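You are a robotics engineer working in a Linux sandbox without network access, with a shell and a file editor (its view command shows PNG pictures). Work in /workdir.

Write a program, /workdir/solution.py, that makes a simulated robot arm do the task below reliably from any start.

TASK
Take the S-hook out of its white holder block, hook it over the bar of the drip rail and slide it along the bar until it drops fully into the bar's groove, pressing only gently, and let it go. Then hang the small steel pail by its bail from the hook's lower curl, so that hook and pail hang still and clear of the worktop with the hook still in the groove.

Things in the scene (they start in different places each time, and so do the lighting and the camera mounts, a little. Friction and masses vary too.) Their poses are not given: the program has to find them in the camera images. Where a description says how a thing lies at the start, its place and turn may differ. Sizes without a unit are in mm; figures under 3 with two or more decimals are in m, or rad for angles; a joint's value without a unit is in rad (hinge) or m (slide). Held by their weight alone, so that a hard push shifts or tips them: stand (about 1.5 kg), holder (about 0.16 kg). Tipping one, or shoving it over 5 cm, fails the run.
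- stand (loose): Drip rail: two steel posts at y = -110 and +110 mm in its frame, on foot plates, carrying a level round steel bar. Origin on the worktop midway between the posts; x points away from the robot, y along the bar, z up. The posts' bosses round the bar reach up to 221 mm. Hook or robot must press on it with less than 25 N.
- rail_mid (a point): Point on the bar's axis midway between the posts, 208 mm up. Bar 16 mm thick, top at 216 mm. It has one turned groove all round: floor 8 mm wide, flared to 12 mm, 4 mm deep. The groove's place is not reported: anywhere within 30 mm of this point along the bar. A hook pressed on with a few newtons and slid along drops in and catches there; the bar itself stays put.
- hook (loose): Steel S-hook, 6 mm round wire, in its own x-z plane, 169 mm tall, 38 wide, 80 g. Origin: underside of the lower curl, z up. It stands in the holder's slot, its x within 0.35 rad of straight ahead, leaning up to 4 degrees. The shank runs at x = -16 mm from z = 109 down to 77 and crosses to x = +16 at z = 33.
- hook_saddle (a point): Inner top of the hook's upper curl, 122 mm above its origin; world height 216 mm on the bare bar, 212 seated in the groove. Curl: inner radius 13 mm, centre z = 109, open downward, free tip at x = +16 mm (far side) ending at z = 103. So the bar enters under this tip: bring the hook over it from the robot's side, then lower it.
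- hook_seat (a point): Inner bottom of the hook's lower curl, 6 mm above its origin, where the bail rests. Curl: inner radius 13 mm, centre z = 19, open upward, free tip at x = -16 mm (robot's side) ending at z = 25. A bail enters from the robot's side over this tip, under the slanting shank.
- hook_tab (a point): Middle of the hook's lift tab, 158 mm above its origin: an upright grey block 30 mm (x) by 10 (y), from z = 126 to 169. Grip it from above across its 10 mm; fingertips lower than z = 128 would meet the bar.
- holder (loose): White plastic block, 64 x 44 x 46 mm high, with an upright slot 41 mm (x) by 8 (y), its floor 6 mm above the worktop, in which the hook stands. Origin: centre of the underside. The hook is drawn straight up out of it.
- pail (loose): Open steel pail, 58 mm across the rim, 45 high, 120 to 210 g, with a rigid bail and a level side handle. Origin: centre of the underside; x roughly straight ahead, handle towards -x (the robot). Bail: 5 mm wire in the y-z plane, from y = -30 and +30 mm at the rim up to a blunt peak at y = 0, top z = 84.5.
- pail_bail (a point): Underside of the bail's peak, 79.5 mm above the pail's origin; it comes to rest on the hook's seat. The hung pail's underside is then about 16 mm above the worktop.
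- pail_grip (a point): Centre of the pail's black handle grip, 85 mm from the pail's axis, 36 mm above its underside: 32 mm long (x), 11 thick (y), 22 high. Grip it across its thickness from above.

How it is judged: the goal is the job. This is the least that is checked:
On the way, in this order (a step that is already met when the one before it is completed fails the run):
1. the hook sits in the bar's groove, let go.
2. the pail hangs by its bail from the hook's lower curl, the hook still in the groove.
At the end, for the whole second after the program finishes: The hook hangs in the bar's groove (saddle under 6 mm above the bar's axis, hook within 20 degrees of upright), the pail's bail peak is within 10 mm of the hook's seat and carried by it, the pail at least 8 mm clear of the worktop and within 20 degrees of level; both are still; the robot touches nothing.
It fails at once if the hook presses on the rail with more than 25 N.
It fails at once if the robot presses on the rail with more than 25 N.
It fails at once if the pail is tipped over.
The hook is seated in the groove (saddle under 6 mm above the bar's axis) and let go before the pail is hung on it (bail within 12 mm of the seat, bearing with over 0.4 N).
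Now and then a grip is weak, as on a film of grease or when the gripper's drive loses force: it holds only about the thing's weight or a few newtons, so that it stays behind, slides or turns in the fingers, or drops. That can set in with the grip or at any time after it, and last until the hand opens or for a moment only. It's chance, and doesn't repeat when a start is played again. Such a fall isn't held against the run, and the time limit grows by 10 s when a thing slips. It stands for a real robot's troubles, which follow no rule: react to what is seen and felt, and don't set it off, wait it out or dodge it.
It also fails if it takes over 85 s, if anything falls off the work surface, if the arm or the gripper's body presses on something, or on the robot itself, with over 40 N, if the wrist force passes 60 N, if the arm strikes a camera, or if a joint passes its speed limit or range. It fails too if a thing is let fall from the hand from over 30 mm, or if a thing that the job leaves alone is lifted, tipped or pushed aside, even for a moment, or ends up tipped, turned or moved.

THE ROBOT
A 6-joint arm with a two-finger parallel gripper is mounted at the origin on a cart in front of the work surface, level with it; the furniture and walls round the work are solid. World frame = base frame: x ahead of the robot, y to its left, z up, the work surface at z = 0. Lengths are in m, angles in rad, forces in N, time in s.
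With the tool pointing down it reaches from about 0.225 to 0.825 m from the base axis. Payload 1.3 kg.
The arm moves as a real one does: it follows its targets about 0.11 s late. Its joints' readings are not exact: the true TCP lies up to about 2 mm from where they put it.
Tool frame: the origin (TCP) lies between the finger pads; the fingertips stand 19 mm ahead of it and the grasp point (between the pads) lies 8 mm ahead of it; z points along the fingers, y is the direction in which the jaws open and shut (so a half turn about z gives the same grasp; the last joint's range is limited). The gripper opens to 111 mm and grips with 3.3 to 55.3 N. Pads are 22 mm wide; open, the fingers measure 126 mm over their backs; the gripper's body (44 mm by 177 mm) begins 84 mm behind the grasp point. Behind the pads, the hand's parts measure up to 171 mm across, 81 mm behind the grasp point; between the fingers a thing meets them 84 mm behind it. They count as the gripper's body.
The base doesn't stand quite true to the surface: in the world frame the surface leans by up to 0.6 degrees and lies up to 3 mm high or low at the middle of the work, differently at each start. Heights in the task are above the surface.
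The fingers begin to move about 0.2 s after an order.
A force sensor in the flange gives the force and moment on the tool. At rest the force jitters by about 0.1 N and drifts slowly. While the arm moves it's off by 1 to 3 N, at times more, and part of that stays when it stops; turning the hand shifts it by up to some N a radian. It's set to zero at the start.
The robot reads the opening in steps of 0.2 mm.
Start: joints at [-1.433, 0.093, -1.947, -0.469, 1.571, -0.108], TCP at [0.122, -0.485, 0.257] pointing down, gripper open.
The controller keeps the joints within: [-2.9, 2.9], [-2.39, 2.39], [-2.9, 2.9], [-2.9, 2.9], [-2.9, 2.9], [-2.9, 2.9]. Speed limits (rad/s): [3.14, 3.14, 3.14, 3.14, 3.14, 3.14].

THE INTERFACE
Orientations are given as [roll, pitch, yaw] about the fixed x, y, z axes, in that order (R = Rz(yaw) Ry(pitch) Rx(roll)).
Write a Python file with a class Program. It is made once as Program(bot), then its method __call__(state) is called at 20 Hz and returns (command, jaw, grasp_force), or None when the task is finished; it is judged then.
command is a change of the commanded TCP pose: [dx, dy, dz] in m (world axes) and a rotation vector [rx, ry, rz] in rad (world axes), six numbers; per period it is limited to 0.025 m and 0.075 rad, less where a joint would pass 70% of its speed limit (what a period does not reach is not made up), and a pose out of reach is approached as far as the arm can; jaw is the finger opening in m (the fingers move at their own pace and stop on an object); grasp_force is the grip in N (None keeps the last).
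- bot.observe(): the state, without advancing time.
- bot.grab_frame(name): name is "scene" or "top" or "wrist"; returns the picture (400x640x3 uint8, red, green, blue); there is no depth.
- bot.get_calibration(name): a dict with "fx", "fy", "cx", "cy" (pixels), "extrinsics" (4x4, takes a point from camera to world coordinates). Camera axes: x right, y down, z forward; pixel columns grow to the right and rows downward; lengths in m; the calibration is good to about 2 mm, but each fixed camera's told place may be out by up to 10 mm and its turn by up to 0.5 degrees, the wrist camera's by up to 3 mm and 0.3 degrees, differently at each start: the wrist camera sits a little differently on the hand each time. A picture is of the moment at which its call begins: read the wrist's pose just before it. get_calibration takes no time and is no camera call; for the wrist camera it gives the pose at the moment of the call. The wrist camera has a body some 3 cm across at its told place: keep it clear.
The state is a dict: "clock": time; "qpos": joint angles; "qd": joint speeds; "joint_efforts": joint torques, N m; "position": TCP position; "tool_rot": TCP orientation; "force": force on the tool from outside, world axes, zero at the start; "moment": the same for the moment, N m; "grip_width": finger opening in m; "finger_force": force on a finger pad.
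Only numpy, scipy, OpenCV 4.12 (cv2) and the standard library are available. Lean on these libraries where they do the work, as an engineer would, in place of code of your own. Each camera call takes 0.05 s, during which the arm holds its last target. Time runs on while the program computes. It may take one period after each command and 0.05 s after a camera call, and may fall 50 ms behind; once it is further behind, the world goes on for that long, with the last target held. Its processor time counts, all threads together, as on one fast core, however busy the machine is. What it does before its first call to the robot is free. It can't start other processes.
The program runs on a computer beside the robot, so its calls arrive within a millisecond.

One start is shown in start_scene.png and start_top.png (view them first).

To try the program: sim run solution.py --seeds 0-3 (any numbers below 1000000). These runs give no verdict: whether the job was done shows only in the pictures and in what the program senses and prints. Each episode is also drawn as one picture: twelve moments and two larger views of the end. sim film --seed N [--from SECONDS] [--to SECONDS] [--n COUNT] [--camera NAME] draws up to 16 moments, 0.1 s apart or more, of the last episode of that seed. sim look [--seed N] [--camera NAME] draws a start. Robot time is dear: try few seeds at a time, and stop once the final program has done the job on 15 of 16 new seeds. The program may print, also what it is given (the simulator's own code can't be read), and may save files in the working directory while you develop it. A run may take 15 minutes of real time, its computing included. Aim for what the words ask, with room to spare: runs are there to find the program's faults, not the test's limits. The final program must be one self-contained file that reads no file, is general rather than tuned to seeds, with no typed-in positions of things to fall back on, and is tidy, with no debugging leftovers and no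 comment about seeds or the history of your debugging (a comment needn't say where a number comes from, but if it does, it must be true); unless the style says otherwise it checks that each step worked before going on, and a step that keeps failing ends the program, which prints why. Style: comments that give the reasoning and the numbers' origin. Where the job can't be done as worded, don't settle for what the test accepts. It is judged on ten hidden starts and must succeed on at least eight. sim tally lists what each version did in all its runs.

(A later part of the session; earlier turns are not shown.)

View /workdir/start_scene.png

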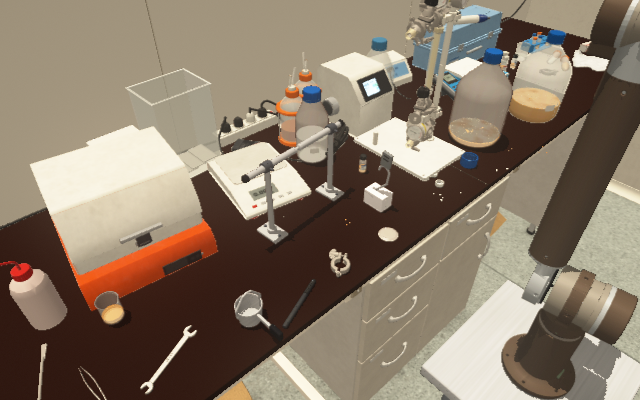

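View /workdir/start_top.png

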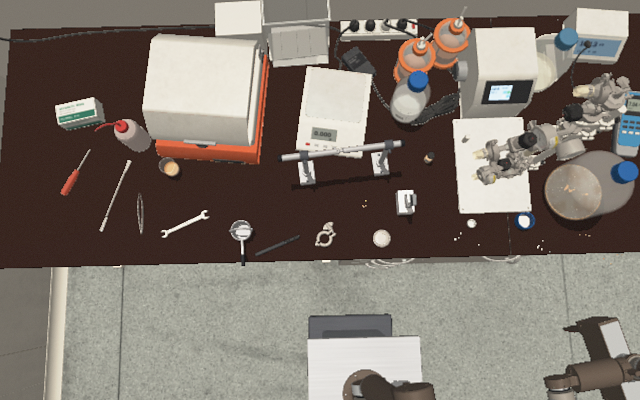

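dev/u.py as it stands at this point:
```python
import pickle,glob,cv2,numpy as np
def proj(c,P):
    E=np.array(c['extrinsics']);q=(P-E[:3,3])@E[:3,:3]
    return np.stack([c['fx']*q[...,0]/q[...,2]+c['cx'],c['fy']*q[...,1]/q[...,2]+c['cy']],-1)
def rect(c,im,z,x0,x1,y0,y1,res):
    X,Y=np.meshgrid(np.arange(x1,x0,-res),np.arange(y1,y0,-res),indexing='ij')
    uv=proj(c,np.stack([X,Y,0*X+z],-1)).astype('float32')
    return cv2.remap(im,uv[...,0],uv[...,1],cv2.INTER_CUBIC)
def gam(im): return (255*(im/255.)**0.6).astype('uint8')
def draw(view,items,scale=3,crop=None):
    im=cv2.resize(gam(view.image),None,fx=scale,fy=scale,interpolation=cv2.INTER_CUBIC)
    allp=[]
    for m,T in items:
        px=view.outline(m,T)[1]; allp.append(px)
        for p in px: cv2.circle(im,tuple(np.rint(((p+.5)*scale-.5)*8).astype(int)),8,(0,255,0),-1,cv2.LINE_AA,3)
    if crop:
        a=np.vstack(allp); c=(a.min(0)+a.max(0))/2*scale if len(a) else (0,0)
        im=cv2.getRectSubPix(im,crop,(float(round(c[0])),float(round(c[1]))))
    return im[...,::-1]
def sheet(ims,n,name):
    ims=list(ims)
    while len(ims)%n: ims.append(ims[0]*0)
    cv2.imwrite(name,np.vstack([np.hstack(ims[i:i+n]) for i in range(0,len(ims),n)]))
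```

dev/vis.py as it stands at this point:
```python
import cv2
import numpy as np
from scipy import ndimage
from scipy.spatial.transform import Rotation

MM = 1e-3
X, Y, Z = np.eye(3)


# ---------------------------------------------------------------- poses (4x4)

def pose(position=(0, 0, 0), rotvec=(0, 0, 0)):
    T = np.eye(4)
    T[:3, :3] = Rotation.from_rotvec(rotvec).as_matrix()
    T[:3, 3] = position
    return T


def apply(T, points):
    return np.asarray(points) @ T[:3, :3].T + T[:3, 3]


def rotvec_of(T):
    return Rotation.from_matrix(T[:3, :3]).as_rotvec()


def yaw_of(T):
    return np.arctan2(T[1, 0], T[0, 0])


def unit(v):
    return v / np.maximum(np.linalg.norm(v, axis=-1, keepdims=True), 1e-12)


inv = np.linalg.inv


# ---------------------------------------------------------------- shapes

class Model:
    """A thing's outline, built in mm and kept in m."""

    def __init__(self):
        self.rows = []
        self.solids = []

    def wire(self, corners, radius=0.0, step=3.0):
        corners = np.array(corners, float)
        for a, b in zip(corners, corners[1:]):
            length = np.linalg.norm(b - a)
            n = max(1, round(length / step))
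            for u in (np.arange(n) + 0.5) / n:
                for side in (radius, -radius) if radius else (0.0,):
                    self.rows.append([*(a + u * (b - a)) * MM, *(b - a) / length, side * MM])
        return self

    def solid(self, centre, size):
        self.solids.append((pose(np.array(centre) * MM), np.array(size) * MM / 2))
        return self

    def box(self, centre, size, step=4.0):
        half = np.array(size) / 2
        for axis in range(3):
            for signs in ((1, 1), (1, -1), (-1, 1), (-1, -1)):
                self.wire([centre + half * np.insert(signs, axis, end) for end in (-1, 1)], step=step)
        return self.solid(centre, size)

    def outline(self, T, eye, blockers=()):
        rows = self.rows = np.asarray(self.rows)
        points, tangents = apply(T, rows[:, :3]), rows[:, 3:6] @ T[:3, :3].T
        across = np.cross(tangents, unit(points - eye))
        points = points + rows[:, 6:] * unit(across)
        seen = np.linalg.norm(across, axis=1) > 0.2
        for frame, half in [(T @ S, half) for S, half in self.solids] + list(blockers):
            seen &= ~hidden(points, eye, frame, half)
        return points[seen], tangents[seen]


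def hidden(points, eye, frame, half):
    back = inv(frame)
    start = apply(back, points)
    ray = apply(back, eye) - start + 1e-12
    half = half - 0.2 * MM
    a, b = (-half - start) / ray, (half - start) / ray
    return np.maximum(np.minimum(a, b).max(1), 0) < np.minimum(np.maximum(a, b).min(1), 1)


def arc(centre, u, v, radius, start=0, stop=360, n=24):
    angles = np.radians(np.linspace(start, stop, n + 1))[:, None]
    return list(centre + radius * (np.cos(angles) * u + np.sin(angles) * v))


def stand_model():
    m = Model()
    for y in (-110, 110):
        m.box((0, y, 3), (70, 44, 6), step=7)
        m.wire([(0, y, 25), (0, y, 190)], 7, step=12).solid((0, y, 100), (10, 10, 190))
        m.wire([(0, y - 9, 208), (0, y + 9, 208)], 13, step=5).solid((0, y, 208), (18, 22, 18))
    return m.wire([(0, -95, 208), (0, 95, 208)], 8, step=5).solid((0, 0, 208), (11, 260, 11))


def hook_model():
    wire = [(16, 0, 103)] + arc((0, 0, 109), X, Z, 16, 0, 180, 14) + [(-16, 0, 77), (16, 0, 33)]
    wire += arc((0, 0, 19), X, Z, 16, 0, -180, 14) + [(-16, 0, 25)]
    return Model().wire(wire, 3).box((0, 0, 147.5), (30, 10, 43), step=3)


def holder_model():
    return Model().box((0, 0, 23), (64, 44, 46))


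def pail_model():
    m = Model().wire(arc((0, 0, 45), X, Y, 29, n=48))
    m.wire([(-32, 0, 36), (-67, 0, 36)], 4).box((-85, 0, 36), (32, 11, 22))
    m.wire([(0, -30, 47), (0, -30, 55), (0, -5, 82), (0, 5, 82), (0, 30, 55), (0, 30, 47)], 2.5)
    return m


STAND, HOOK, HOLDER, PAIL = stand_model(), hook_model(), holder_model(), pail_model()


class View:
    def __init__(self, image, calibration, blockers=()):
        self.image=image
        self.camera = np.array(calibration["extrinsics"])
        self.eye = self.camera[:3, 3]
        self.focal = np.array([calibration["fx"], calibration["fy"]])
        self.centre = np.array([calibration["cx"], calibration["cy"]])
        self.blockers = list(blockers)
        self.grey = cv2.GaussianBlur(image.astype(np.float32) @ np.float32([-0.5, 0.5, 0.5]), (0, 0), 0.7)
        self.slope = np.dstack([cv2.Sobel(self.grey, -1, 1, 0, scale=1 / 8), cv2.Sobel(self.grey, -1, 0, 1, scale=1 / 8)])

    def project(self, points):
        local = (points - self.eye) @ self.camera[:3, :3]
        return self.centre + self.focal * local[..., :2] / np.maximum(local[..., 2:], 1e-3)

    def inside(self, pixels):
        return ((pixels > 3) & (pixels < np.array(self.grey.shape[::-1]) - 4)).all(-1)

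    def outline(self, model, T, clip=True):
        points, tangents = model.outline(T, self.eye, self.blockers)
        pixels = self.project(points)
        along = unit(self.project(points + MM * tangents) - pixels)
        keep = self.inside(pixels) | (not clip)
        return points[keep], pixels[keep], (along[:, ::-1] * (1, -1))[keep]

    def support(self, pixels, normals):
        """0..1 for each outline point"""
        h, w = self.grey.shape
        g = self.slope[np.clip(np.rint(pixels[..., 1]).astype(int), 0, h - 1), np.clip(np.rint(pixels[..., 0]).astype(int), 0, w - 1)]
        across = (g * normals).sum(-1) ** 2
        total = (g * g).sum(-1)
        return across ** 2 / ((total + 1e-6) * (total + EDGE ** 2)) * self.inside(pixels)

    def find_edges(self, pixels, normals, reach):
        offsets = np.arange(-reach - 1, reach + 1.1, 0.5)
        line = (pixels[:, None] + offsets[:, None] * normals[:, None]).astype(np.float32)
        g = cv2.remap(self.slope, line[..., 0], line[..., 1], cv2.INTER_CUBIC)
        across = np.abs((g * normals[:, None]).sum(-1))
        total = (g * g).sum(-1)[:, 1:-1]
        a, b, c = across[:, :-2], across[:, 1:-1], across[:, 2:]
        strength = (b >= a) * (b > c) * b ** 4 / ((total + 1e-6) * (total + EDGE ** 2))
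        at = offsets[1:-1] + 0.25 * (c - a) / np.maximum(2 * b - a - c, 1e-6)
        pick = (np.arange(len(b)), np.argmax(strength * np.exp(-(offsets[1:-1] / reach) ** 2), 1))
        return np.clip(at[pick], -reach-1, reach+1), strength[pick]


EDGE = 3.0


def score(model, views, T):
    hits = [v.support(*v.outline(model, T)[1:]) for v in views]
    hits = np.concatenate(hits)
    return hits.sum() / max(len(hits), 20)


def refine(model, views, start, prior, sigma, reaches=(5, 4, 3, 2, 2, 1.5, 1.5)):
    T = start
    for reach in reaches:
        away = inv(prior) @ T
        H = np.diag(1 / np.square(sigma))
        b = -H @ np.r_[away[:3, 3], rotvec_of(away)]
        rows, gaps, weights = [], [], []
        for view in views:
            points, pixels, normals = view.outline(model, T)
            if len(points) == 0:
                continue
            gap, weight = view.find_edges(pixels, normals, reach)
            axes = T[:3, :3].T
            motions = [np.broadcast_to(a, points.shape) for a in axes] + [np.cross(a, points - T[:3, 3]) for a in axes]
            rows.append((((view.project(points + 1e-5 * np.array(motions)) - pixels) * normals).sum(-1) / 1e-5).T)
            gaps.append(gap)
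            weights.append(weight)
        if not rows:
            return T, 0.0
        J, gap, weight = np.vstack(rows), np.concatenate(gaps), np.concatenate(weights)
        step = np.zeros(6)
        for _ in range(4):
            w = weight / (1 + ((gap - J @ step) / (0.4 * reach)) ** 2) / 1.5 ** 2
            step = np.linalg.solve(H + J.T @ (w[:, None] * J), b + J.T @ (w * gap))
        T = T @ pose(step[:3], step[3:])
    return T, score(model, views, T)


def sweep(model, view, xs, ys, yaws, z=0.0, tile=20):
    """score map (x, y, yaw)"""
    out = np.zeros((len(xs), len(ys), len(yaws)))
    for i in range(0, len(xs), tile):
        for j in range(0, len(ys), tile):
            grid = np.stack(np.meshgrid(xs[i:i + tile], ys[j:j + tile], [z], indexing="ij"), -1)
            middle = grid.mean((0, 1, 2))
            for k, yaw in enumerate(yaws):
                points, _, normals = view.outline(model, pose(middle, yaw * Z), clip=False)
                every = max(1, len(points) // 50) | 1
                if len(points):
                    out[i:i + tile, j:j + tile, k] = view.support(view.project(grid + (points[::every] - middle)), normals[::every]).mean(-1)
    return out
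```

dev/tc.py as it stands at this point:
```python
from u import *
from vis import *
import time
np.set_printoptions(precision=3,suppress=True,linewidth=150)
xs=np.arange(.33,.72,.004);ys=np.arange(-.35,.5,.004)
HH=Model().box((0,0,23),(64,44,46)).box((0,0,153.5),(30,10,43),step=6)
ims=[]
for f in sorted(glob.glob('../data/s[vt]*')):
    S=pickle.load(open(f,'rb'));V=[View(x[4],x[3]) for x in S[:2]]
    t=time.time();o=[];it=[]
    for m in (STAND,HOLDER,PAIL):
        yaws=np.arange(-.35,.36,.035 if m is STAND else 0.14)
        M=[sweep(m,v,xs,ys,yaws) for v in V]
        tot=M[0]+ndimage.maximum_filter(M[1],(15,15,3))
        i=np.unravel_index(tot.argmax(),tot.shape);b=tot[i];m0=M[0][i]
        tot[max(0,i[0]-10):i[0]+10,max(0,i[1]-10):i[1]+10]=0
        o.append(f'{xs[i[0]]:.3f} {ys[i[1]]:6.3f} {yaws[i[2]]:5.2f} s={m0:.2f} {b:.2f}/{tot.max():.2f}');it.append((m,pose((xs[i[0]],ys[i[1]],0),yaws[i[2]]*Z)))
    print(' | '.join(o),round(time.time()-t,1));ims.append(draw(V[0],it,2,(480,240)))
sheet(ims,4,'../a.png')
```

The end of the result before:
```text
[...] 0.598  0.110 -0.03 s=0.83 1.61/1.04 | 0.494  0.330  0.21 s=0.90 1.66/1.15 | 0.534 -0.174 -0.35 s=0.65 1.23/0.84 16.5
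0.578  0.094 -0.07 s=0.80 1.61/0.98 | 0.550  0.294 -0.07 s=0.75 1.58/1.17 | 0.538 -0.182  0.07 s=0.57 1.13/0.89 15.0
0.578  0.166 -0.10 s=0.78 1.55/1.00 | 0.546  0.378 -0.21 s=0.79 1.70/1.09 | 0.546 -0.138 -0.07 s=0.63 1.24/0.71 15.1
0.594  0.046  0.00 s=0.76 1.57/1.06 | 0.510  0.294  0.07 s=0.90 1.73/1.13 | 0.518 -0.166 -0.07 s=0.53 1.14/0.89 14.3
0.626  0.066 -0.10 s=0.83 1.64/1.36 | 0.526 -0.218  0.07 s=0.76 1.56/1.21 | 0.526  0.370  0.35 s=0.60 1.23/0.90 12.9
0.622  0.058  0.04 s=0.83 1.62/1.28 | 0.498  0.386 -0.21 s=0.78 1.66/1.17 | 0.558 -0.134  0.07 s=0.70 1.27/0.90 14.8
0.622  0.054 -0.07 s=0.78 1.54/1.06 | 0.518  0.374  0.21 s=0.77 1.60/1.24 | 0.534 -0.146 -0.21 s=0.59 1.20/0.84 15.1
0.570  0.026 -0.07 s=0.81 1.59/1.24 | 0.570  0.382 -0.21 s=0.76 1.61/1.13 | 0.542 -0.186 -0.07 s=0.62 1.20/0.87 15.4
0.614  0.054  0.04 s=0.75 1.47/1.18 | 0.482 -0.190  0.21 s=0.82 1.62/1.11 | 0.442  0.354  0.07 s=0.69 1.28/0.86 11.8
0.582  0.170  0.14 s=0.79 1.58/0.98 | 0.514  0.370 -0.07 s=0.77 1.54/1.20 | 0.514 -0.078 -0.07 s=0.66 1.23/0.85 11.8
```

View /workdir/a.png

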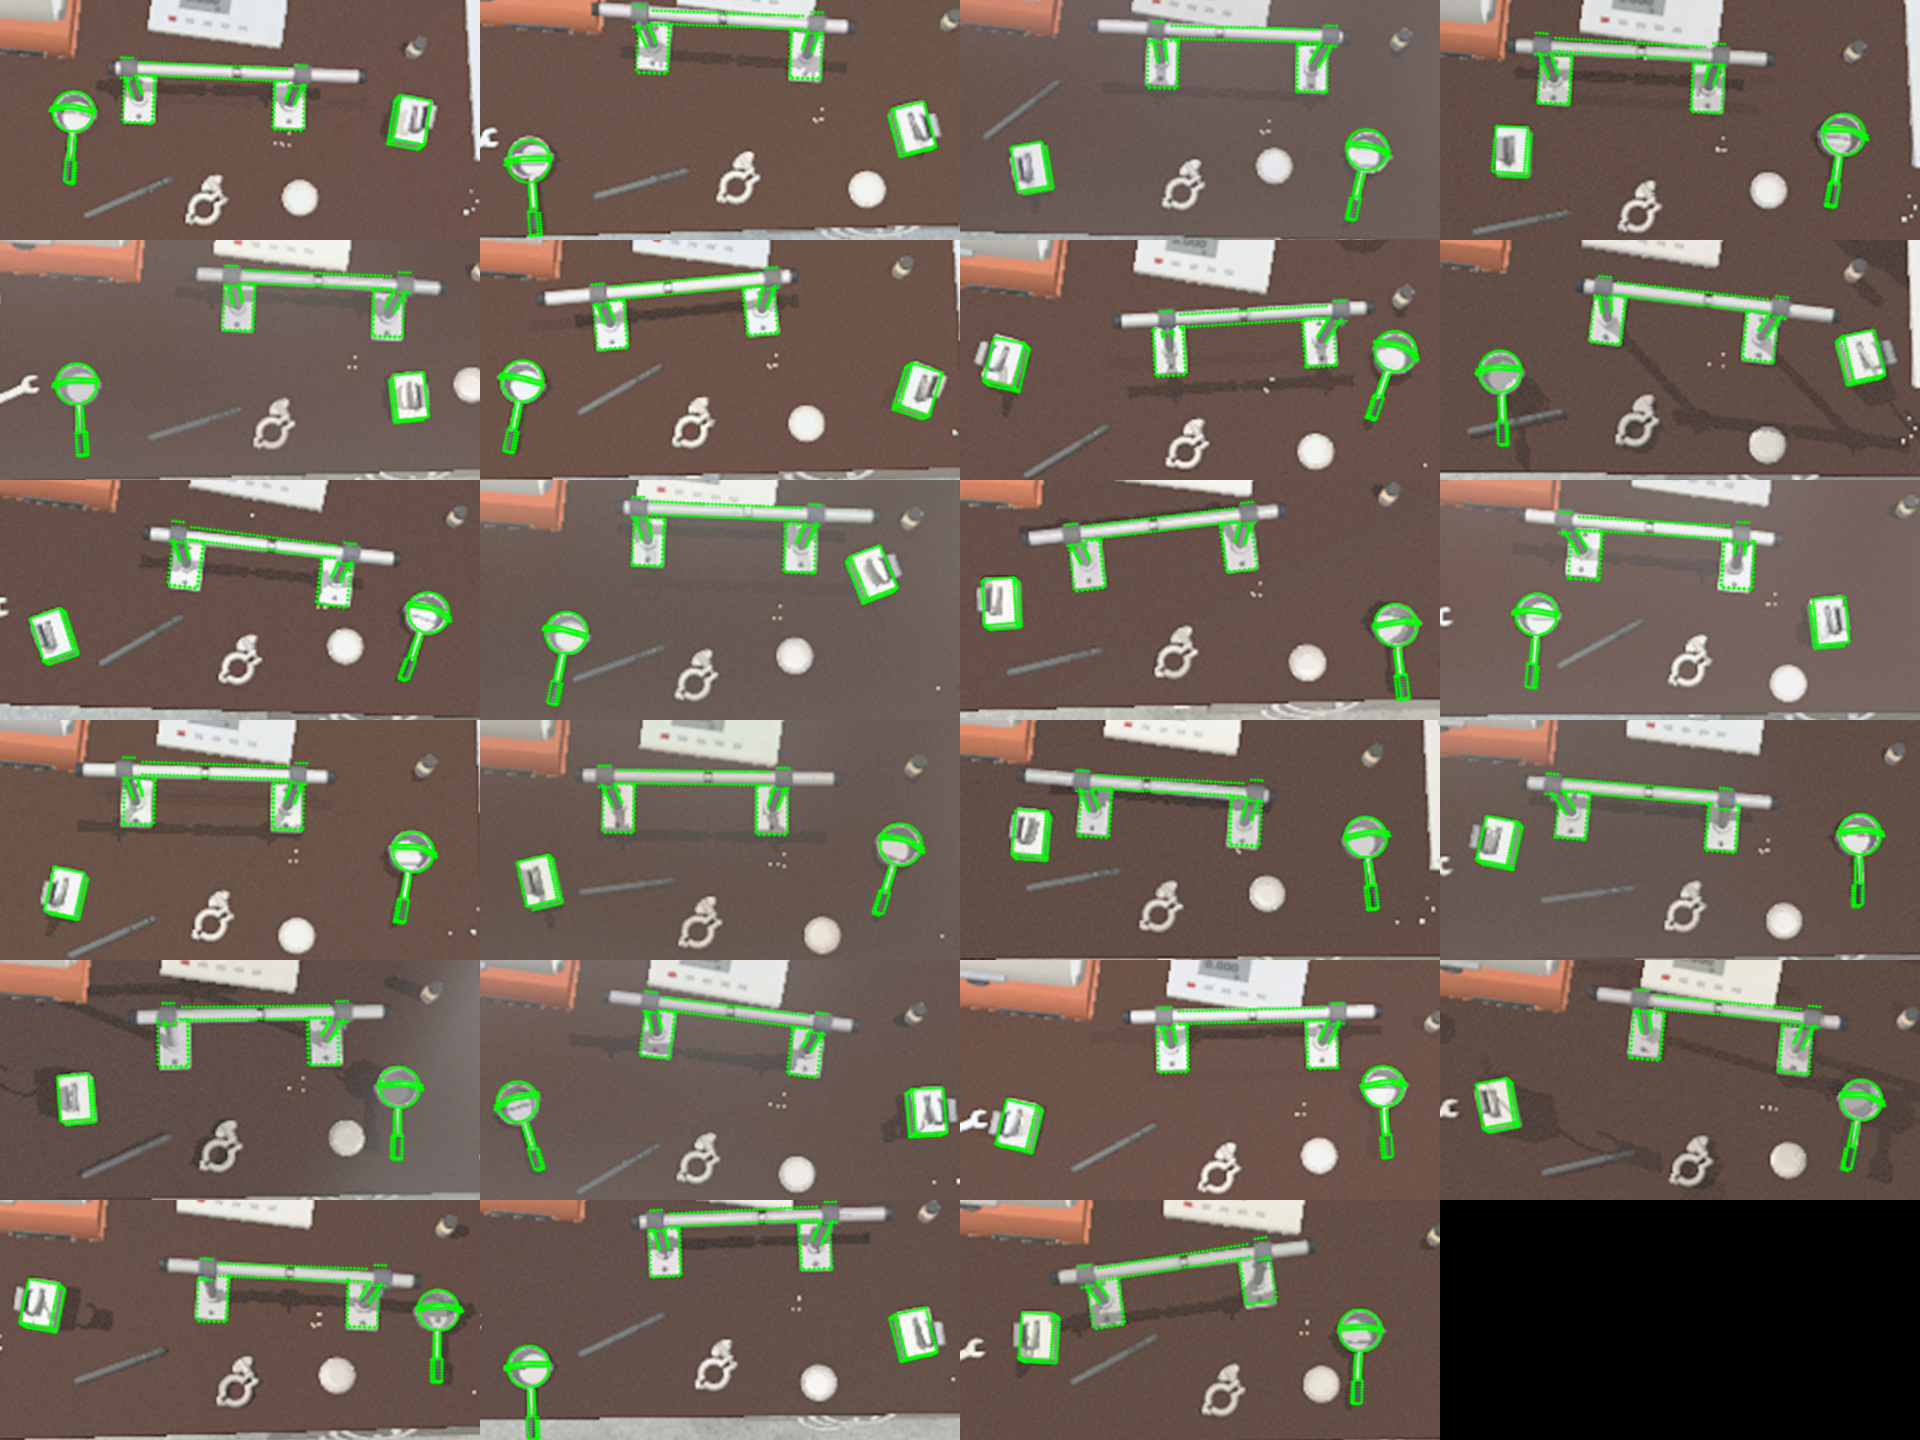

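```bash
cd /workdir/dev; python3 - <<'E'
s=open('vis.py').read()
i=s.index('def sweep(')
s=s[:i]+'''def sweep(model, view, xs, ys, yaws, tile=30):
    """Score of the thing standing on the worktop, for every (x, y, yaw) of a grid."""
    out = np.zeros((len(xs), len(ys), len(yaws)), np.float32)
    for i in range(0, len(xs), tile):
        for j in range(0, len(ys), tile):
            grid = np.stack(np.meshgrid(xs[i:i + tile], ys[j:j + tile], [0.0], indexing="ij"), -1)
            middle = grid.mean((0, 1, 2))
            for k, yaw in enumerate(yaws):
                scores = view.shifted_scores(model, pose(middle, yaw * Z), grid.reshape(-1, 3) - middle)
                out[i:i + tile, j:j + tile, k] = scores.reshape(grid.shape[:2])
    return out


def locate(model, top, scene, yaw_step):
    """Places at which the fixed cameras see the thing, the likeliest first."""
    xs, ys = np.arange(0.36, 0.72, 0.004), np.arange(-0.34, 0.50, 0.004)
    yaws = np.arange(-0.42, 0.43, yaw_step)
    scores = sweep(model, top, xs, ys, yaws)
    near = np.arange(-0.036, 0.037, 0.003)
    found = []
    for _ in range(5):
        i, j, k = np.unravel_index(scores.argmax(), scores.shape)
        scores[max(i - 8, 0):i + 9, max(j - 8, 0):j + 9] = 0
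        T = pose((xs[i], ys[j], 0), yaws[k] * Z)
        T, from_top = refine(model, [top], T, T, (0.01, 0.01, 1e-4, 1e-4, 1e-4, 0.1), (2, 1.5))
        from_side = sweep(model, scene, T[0, 3] + near, T[1, 3] + near, [yaw_of(T)]).max()
        found.append((from_top + from_side, T))
    return sorted(found, key=lambda entry: -entry[0])


def fit(model, views, prior, sigma, shifts=(0, 0, 0), turns=((0, 0, 0),), pivot=(0, 0, 0)):
    """grid search then refine"""
    axes = [np.arange(-s, s + 1e-6, 1.5 * MM) for s in shifts]
    grid = np.stack(np.meshgrid(*axes), -1).reshape(-1, 3) @ prior[:3, :3].T
    starts = []
    for turn in turns:
        T = prior @ pose(pivot, turn) @ inv(pose(pivot))
        scores = sum(view.shifted_scores(model, T, grid) for view in views)
        starts.append((scores.max(), pose(grid[scores.argmax()]) @ T))
    starts.sort(key=lambda entry: -entry[0])
    return max((refine(model, views, T, prior, sigma) for _, T in starts[:2]), key=lambda entry: entry[1])
'''
s=s.replace('''    def find_edges(''','''    @cached_property
    def support_maps(self):
        total = (self.slope ** 2).sum(-1)
        angles = np.arange(BINS) * np.pi / BINS
        across = (np.float32([np.cos(angles), np.sin(angles)]).T @ self.slope.reshape(-1, 2).T) ** 2
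        return (across * across / ((total + 1e-6) * (total + EDGE ** 2)).ravel()).ravel()

    def shifted_scores(self, model, T, shifts):
        points, _, normals = self.outline(model, T, clip=False)
        if len(points) == 0:
            return np.zeros(len(shifts))
        some = np.arange(len(points))[::max(1, len(points) // 50) | 1]
        axes = self.camera[:3, :3]
        local, moved = np.float32((points[some] - self.eye) @ axes).T, np.float32(shifts @ axes).T
        x, y, depth = (a[:, None] + b for a, b in zip(local, moved))
        h, w = self.grey.shape
        (fx, fy), (cx, cy) = np.float32(self.focal), np.float32(self.centre + 0.5)
        column, row = np.clip(fx * x / depth + cx, 0, w - 1).astype(np.int32), np.clip(fy * y / depth + cy, 0, h - 1).astype(np.int32)
        bins = np.rint(np.arctan2(normals[some, 1], normals[some, 0]) / np.pi * BINS).astype(np.int32) % BINS
        return self.support_maps.take((bins[:, None] * h + row) * w + column).mean(0)

    def find_edges(''').replace('EDGE = 3.0','EDGE = 3.0\nBINS = 12').replace('import cv2','from functools import cached_property\n\nimport cv2')
open('vis.py','w').write(s)
E
cat > tc.py <<'E'
from u import *
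from vis import *
import time
np.set_printoptions(precision=3,suppress=True,linewidth=150)
for f in sorted(glob.glob('../data/s[vt]*')):
    S=pickle.load(open(f,'rb'));V=[View(x[4],x[3]) for x in S[:2]]
    t=time.time();o=[];it=[]
    for m,st in ((STAND,.06),(HOLDER,.21),(PAIL,.105)):
        r=locate(m,*V,st);T=r[0][1]
        o.append(f'{T[:2,3]} {yaw_of(T):5.2f} {r[0][0]:.2f}/{r[1][0]:.2f}')
    print(' | '.join(o),round(time.time()-t,1))
E
OMP_NUM_THREADS=1 python3 tc.py
cat > tf.py <<'E'
from u import *
from vis import *
import time
np.set_printoptions(precision=4,suppress=True,linewidth=150)
ims=[];ims2=[]
for f in sorted(glob.glob('../data/sv*')):
    S=pickle.load(open(f,'rb'));V=[View(x[4],x[3]) for x in S]
    for m,st in ((STAND,.06),(HOLDER,.21),(PAIL,.105)):
        T0=locate(m,*V[:2],st)[0][1];t=time.time()
        T,s=fit(m,V[2:],T0,(.03,.03,.005,.01,.01,.1),(.03,.03,0),[a*Z for a in(-.05,0,.05)])
        print(T0[:3,3],T[:3,3],rotvec_of(T),s,time.time()-t)
        if m is STAND:
            ims2.append(draw(V[3],[(m,T)],4,(1600,520)))
            print('  single',fit(m,V[3:4],T,(.03,.03,.005,.01,.01,.1))[0][:3,3])
        if m is HOLDER:
            P=T@pose((0,0,.006));t=time.time()
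            H,s=fit(HOOK,V[2:],P,(.002,.001,.001,.05,.05,.03),turns=[(a,b,0) for a in np.arange(-.075,.08,.025) for b in np.arange(-.075,.08,.025)],pivot=(0,0,.019))
            print('  hook',(inv(P)@H)[:3,3],rotvec_of(inv(P)@H),s,time.time()-t)
            ims.append(draw(V[3],[(HOOK,H),(m,T)],4,(640,400)))
        if m is PAIL: ims+= [draw(V[k],[(m,T)],5,(640,400)) for k in (3,4)]
sheet(ims,3,'../a.png');sheet(ims2,1,'../b.png')
E
OMP_NUM_THREADS=1 python3 tf.py
```

View /workdir/a.png

View /workdir/b.png

```text
[0.586 0.085] -0.06 1.65/1.00 | [ 0.547 -0.196] -0.24 1.58/1.21 | [0.57  0.285] -0.12 1.30/0.72 1.0
[0.62  0.109] -0.10 1.60/1.11 | [ 0.496 -0.142]  0.22 1.71/1.21 | [0.472 0.39 ]  0.07 1.33/0.75 1.0
[0.624 0.023] -0.02 1.64/1.13 | [0.461 0.316]  0.22 1.73/1.12 | [ 0.494 -0.165] -0.25 1.28/0.84 1.0
[0.623 0.109] -0.06 1.60/0.99 | [0.525 0.276]  0.00 1.75/1.14 | [ 0.542 -0.183] -0.13 1.13/0.76 1.0
[0.608 0.043] -0.09 1.69/1.14 | [ 0.475 -0.09 ]  0.04 1.65/1.21 | [0.505 0.382]  0.02 1.13/0.88 1.1
[0.598 0.101]  0.07 1.61/1.05 | [ 0.48  -0.226] -0.42 1.62/1.25 | [0.505 0.335] -0.22 1.32/0.76 1.0
[0.601 0.021]  0.06 1.73/1.26 | [0.569 0.367] -0.29 1.66/1.03 | [ 0.584 -0.191] -0.39 1.26/0.84 0.9
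[0.564 0.034] -0.11 1.69/1.22 | [ 0.521 -0.213]  0.30 1.72/1.23 | [0.492 0.289]  0.06 1.29/0.82 0.9
[0.571 0.079] -0.08 1.61/1.32 | [0.47  0.376]  0.42 1.68/1.17 | [ 0.513 -0.156] -0.29 1.28/0.74 1.0
[0.642 0.061] -0.06 1.61/1.28 | [ 0.59  -0.145]  0.33 1.59/1.23 | [0.513 0.286] -0.22 1.32/0.75 0.9
[0.582 0.125]  0.10 1.61/1.03 | [0.515 0.353] -0.00 1.64/1.13 | [ 0.469 -0.196]  0.05 1.24/0.79 1.1
[0.59  0.148] -0.11 1.60/1.20 | [ 0.495 -0.088]  0.15 1.72/1.07 | [0.507 0.317] -0.05 1.30/0.72 1.1
[0.602 0.093] -0.03 1.59/1.27 | [0.471 0.302] -0.20 1.73/1.32 | [ 0.527 -0.192] -0.18 1.30/0.82 1.1
[0.599 0.11 ] -0.03 1.60/0.97 | [0.494 0.328]  0.22 1.72/1.27 | [ 0.533 -0.171] -0.30 1.25/0.78 1.0
[0.576 0.096] -0.11 1.62/1.28 | [0.552 0.294] -0.17 1.63/1.16 | [ 0.537 -0.181]  0.14 1.15/0.88 1.1
[0.578 0.165] -0.11 1.58/1.27 | [0.545 0.378] -0.22 1.66/1.11 | [ 0.545 -0.137]  0.02 1.29/0.67 1.1
[0.592 0.043]  0.01 1.61/1.23 | [0.511 0.293]  0.08 1.75/1.11 | [ 0.519 -0.164] -0.00 1.20/0.87 0.9
[0.629 0.064] -0.13 1.60/1.18 | [ 0.527 -0.217]  0.12 1.62/1.25 | [0.524 0.37 ]  0.35 1.27/0.89 0.9
[0.624 0.059]  0.03 1.62/1.26 | [0.5   0.385] -0.23 1.66/1.09 | [ 0.557 -0.137]  0.03 1.33/0.87 0.8
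[0.622 0.056] -0.10 1.55/1.17 | [0.517 0.373]  0.29 1.66/1.20 | [ 0.535 -0.145] -0.14 1.29/0.85 0.7
[0.569 0.026] -0.10 1.64/1.31 | [0.571 0.38 ] -0.20 1.64/1.18 | [ 0.542 -0.187] -0.07 1.20/0.73 0.9
[0.612 0.054]  0.03 1.50/1.19 | [ 0.484 -0.192]  0.19 1.60/1.14 | [0.441 0.354]  0.03 1.36/0.77 0.8
[0.581 0.17 ]  0.11 1.65/1.32 | [0.516 0.369] -0.03 1.63/1.20 | [ 0.514 -0.08 ] -0.08 1.29/0.79 0.9
[0.5691 0.0257 0.    ] [ 0.5565  0.0235 -0.0009] [ 0.0127 -0.0017 -0.101 ] 0.8302430140663764 0.16366934776306152
  single [ 0.5569  0.0236 -0.0016]
[0.5713 0.3803 0.    ] [0.5575 0.3738 0.003 ] [ 0.0041 -0.0013 -0.1782] 0.8577149260434932 0.05523872375488281
  hook [ 0.0014  0.0011 -0.0006] [ 0.0096 -0.1083 -0.0076] 0.5857287961097155 0.13470816612243652
[ 0.5424 -0.1866 -0.    ] [ 0.5294 -0.1862 -0.003 ] [-0.0004 -0.0021 -0.0439] 0.5733113142389841 0.07529115676879883
[ 0.6123  0.0544 -0.    ] [0.6099 0.0649 0.0014] [ 0.009  -0.0146  0.02  ] 0.8175068065416228 0.1058506965637207
  single [ 0.6101  0.065  -0.    ]
[ 0.4839 -0.1924  0.    ] [ 0.4805 -0.1811 -0.0023] [-0.0081 -0.0029  0.1662] 0.8984497963828588 0.06710219383239746
  hook [ 0.0012 -0.0011 -0.0001] [-0.0555 -0.1054 -0.0019] 0.47254803193600203 0.12263965606689453
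[0.4406 0.3538 0.    ] [0.4388 0.3613 0.0034] [ 0.0017 -0.0022  0.017 ] 0.6289486927183171 0.060382843017578125
[ 0.5807  0.1703 -0.    ] [0.5824 0.1605 0.0016] [0.0053 0.0048 0.1096] 0.8359762179592792 0.14966368675231934
  single [ 0.5825  0.161  -0.    ]
[ 0.5161  0.3695 -0.    ] [0.5182 0.3592 0.0028] [ 0.0054  0.0017 -0.0388] 0.8491946042311622 0.055306196212768555
  hook [ 0.0013  0.0007 -0.0013] [ 0.005  -0.1005 -0.0204] 0.6290195869752817 0.11339449882507324
[ 0.5144 -0.0797  0.    ] [ 0.5177 -0.0889  0.0012] [ 0.0024  0.0048 -0.0868] 0.6509570769232158 0.07393026351928711
```

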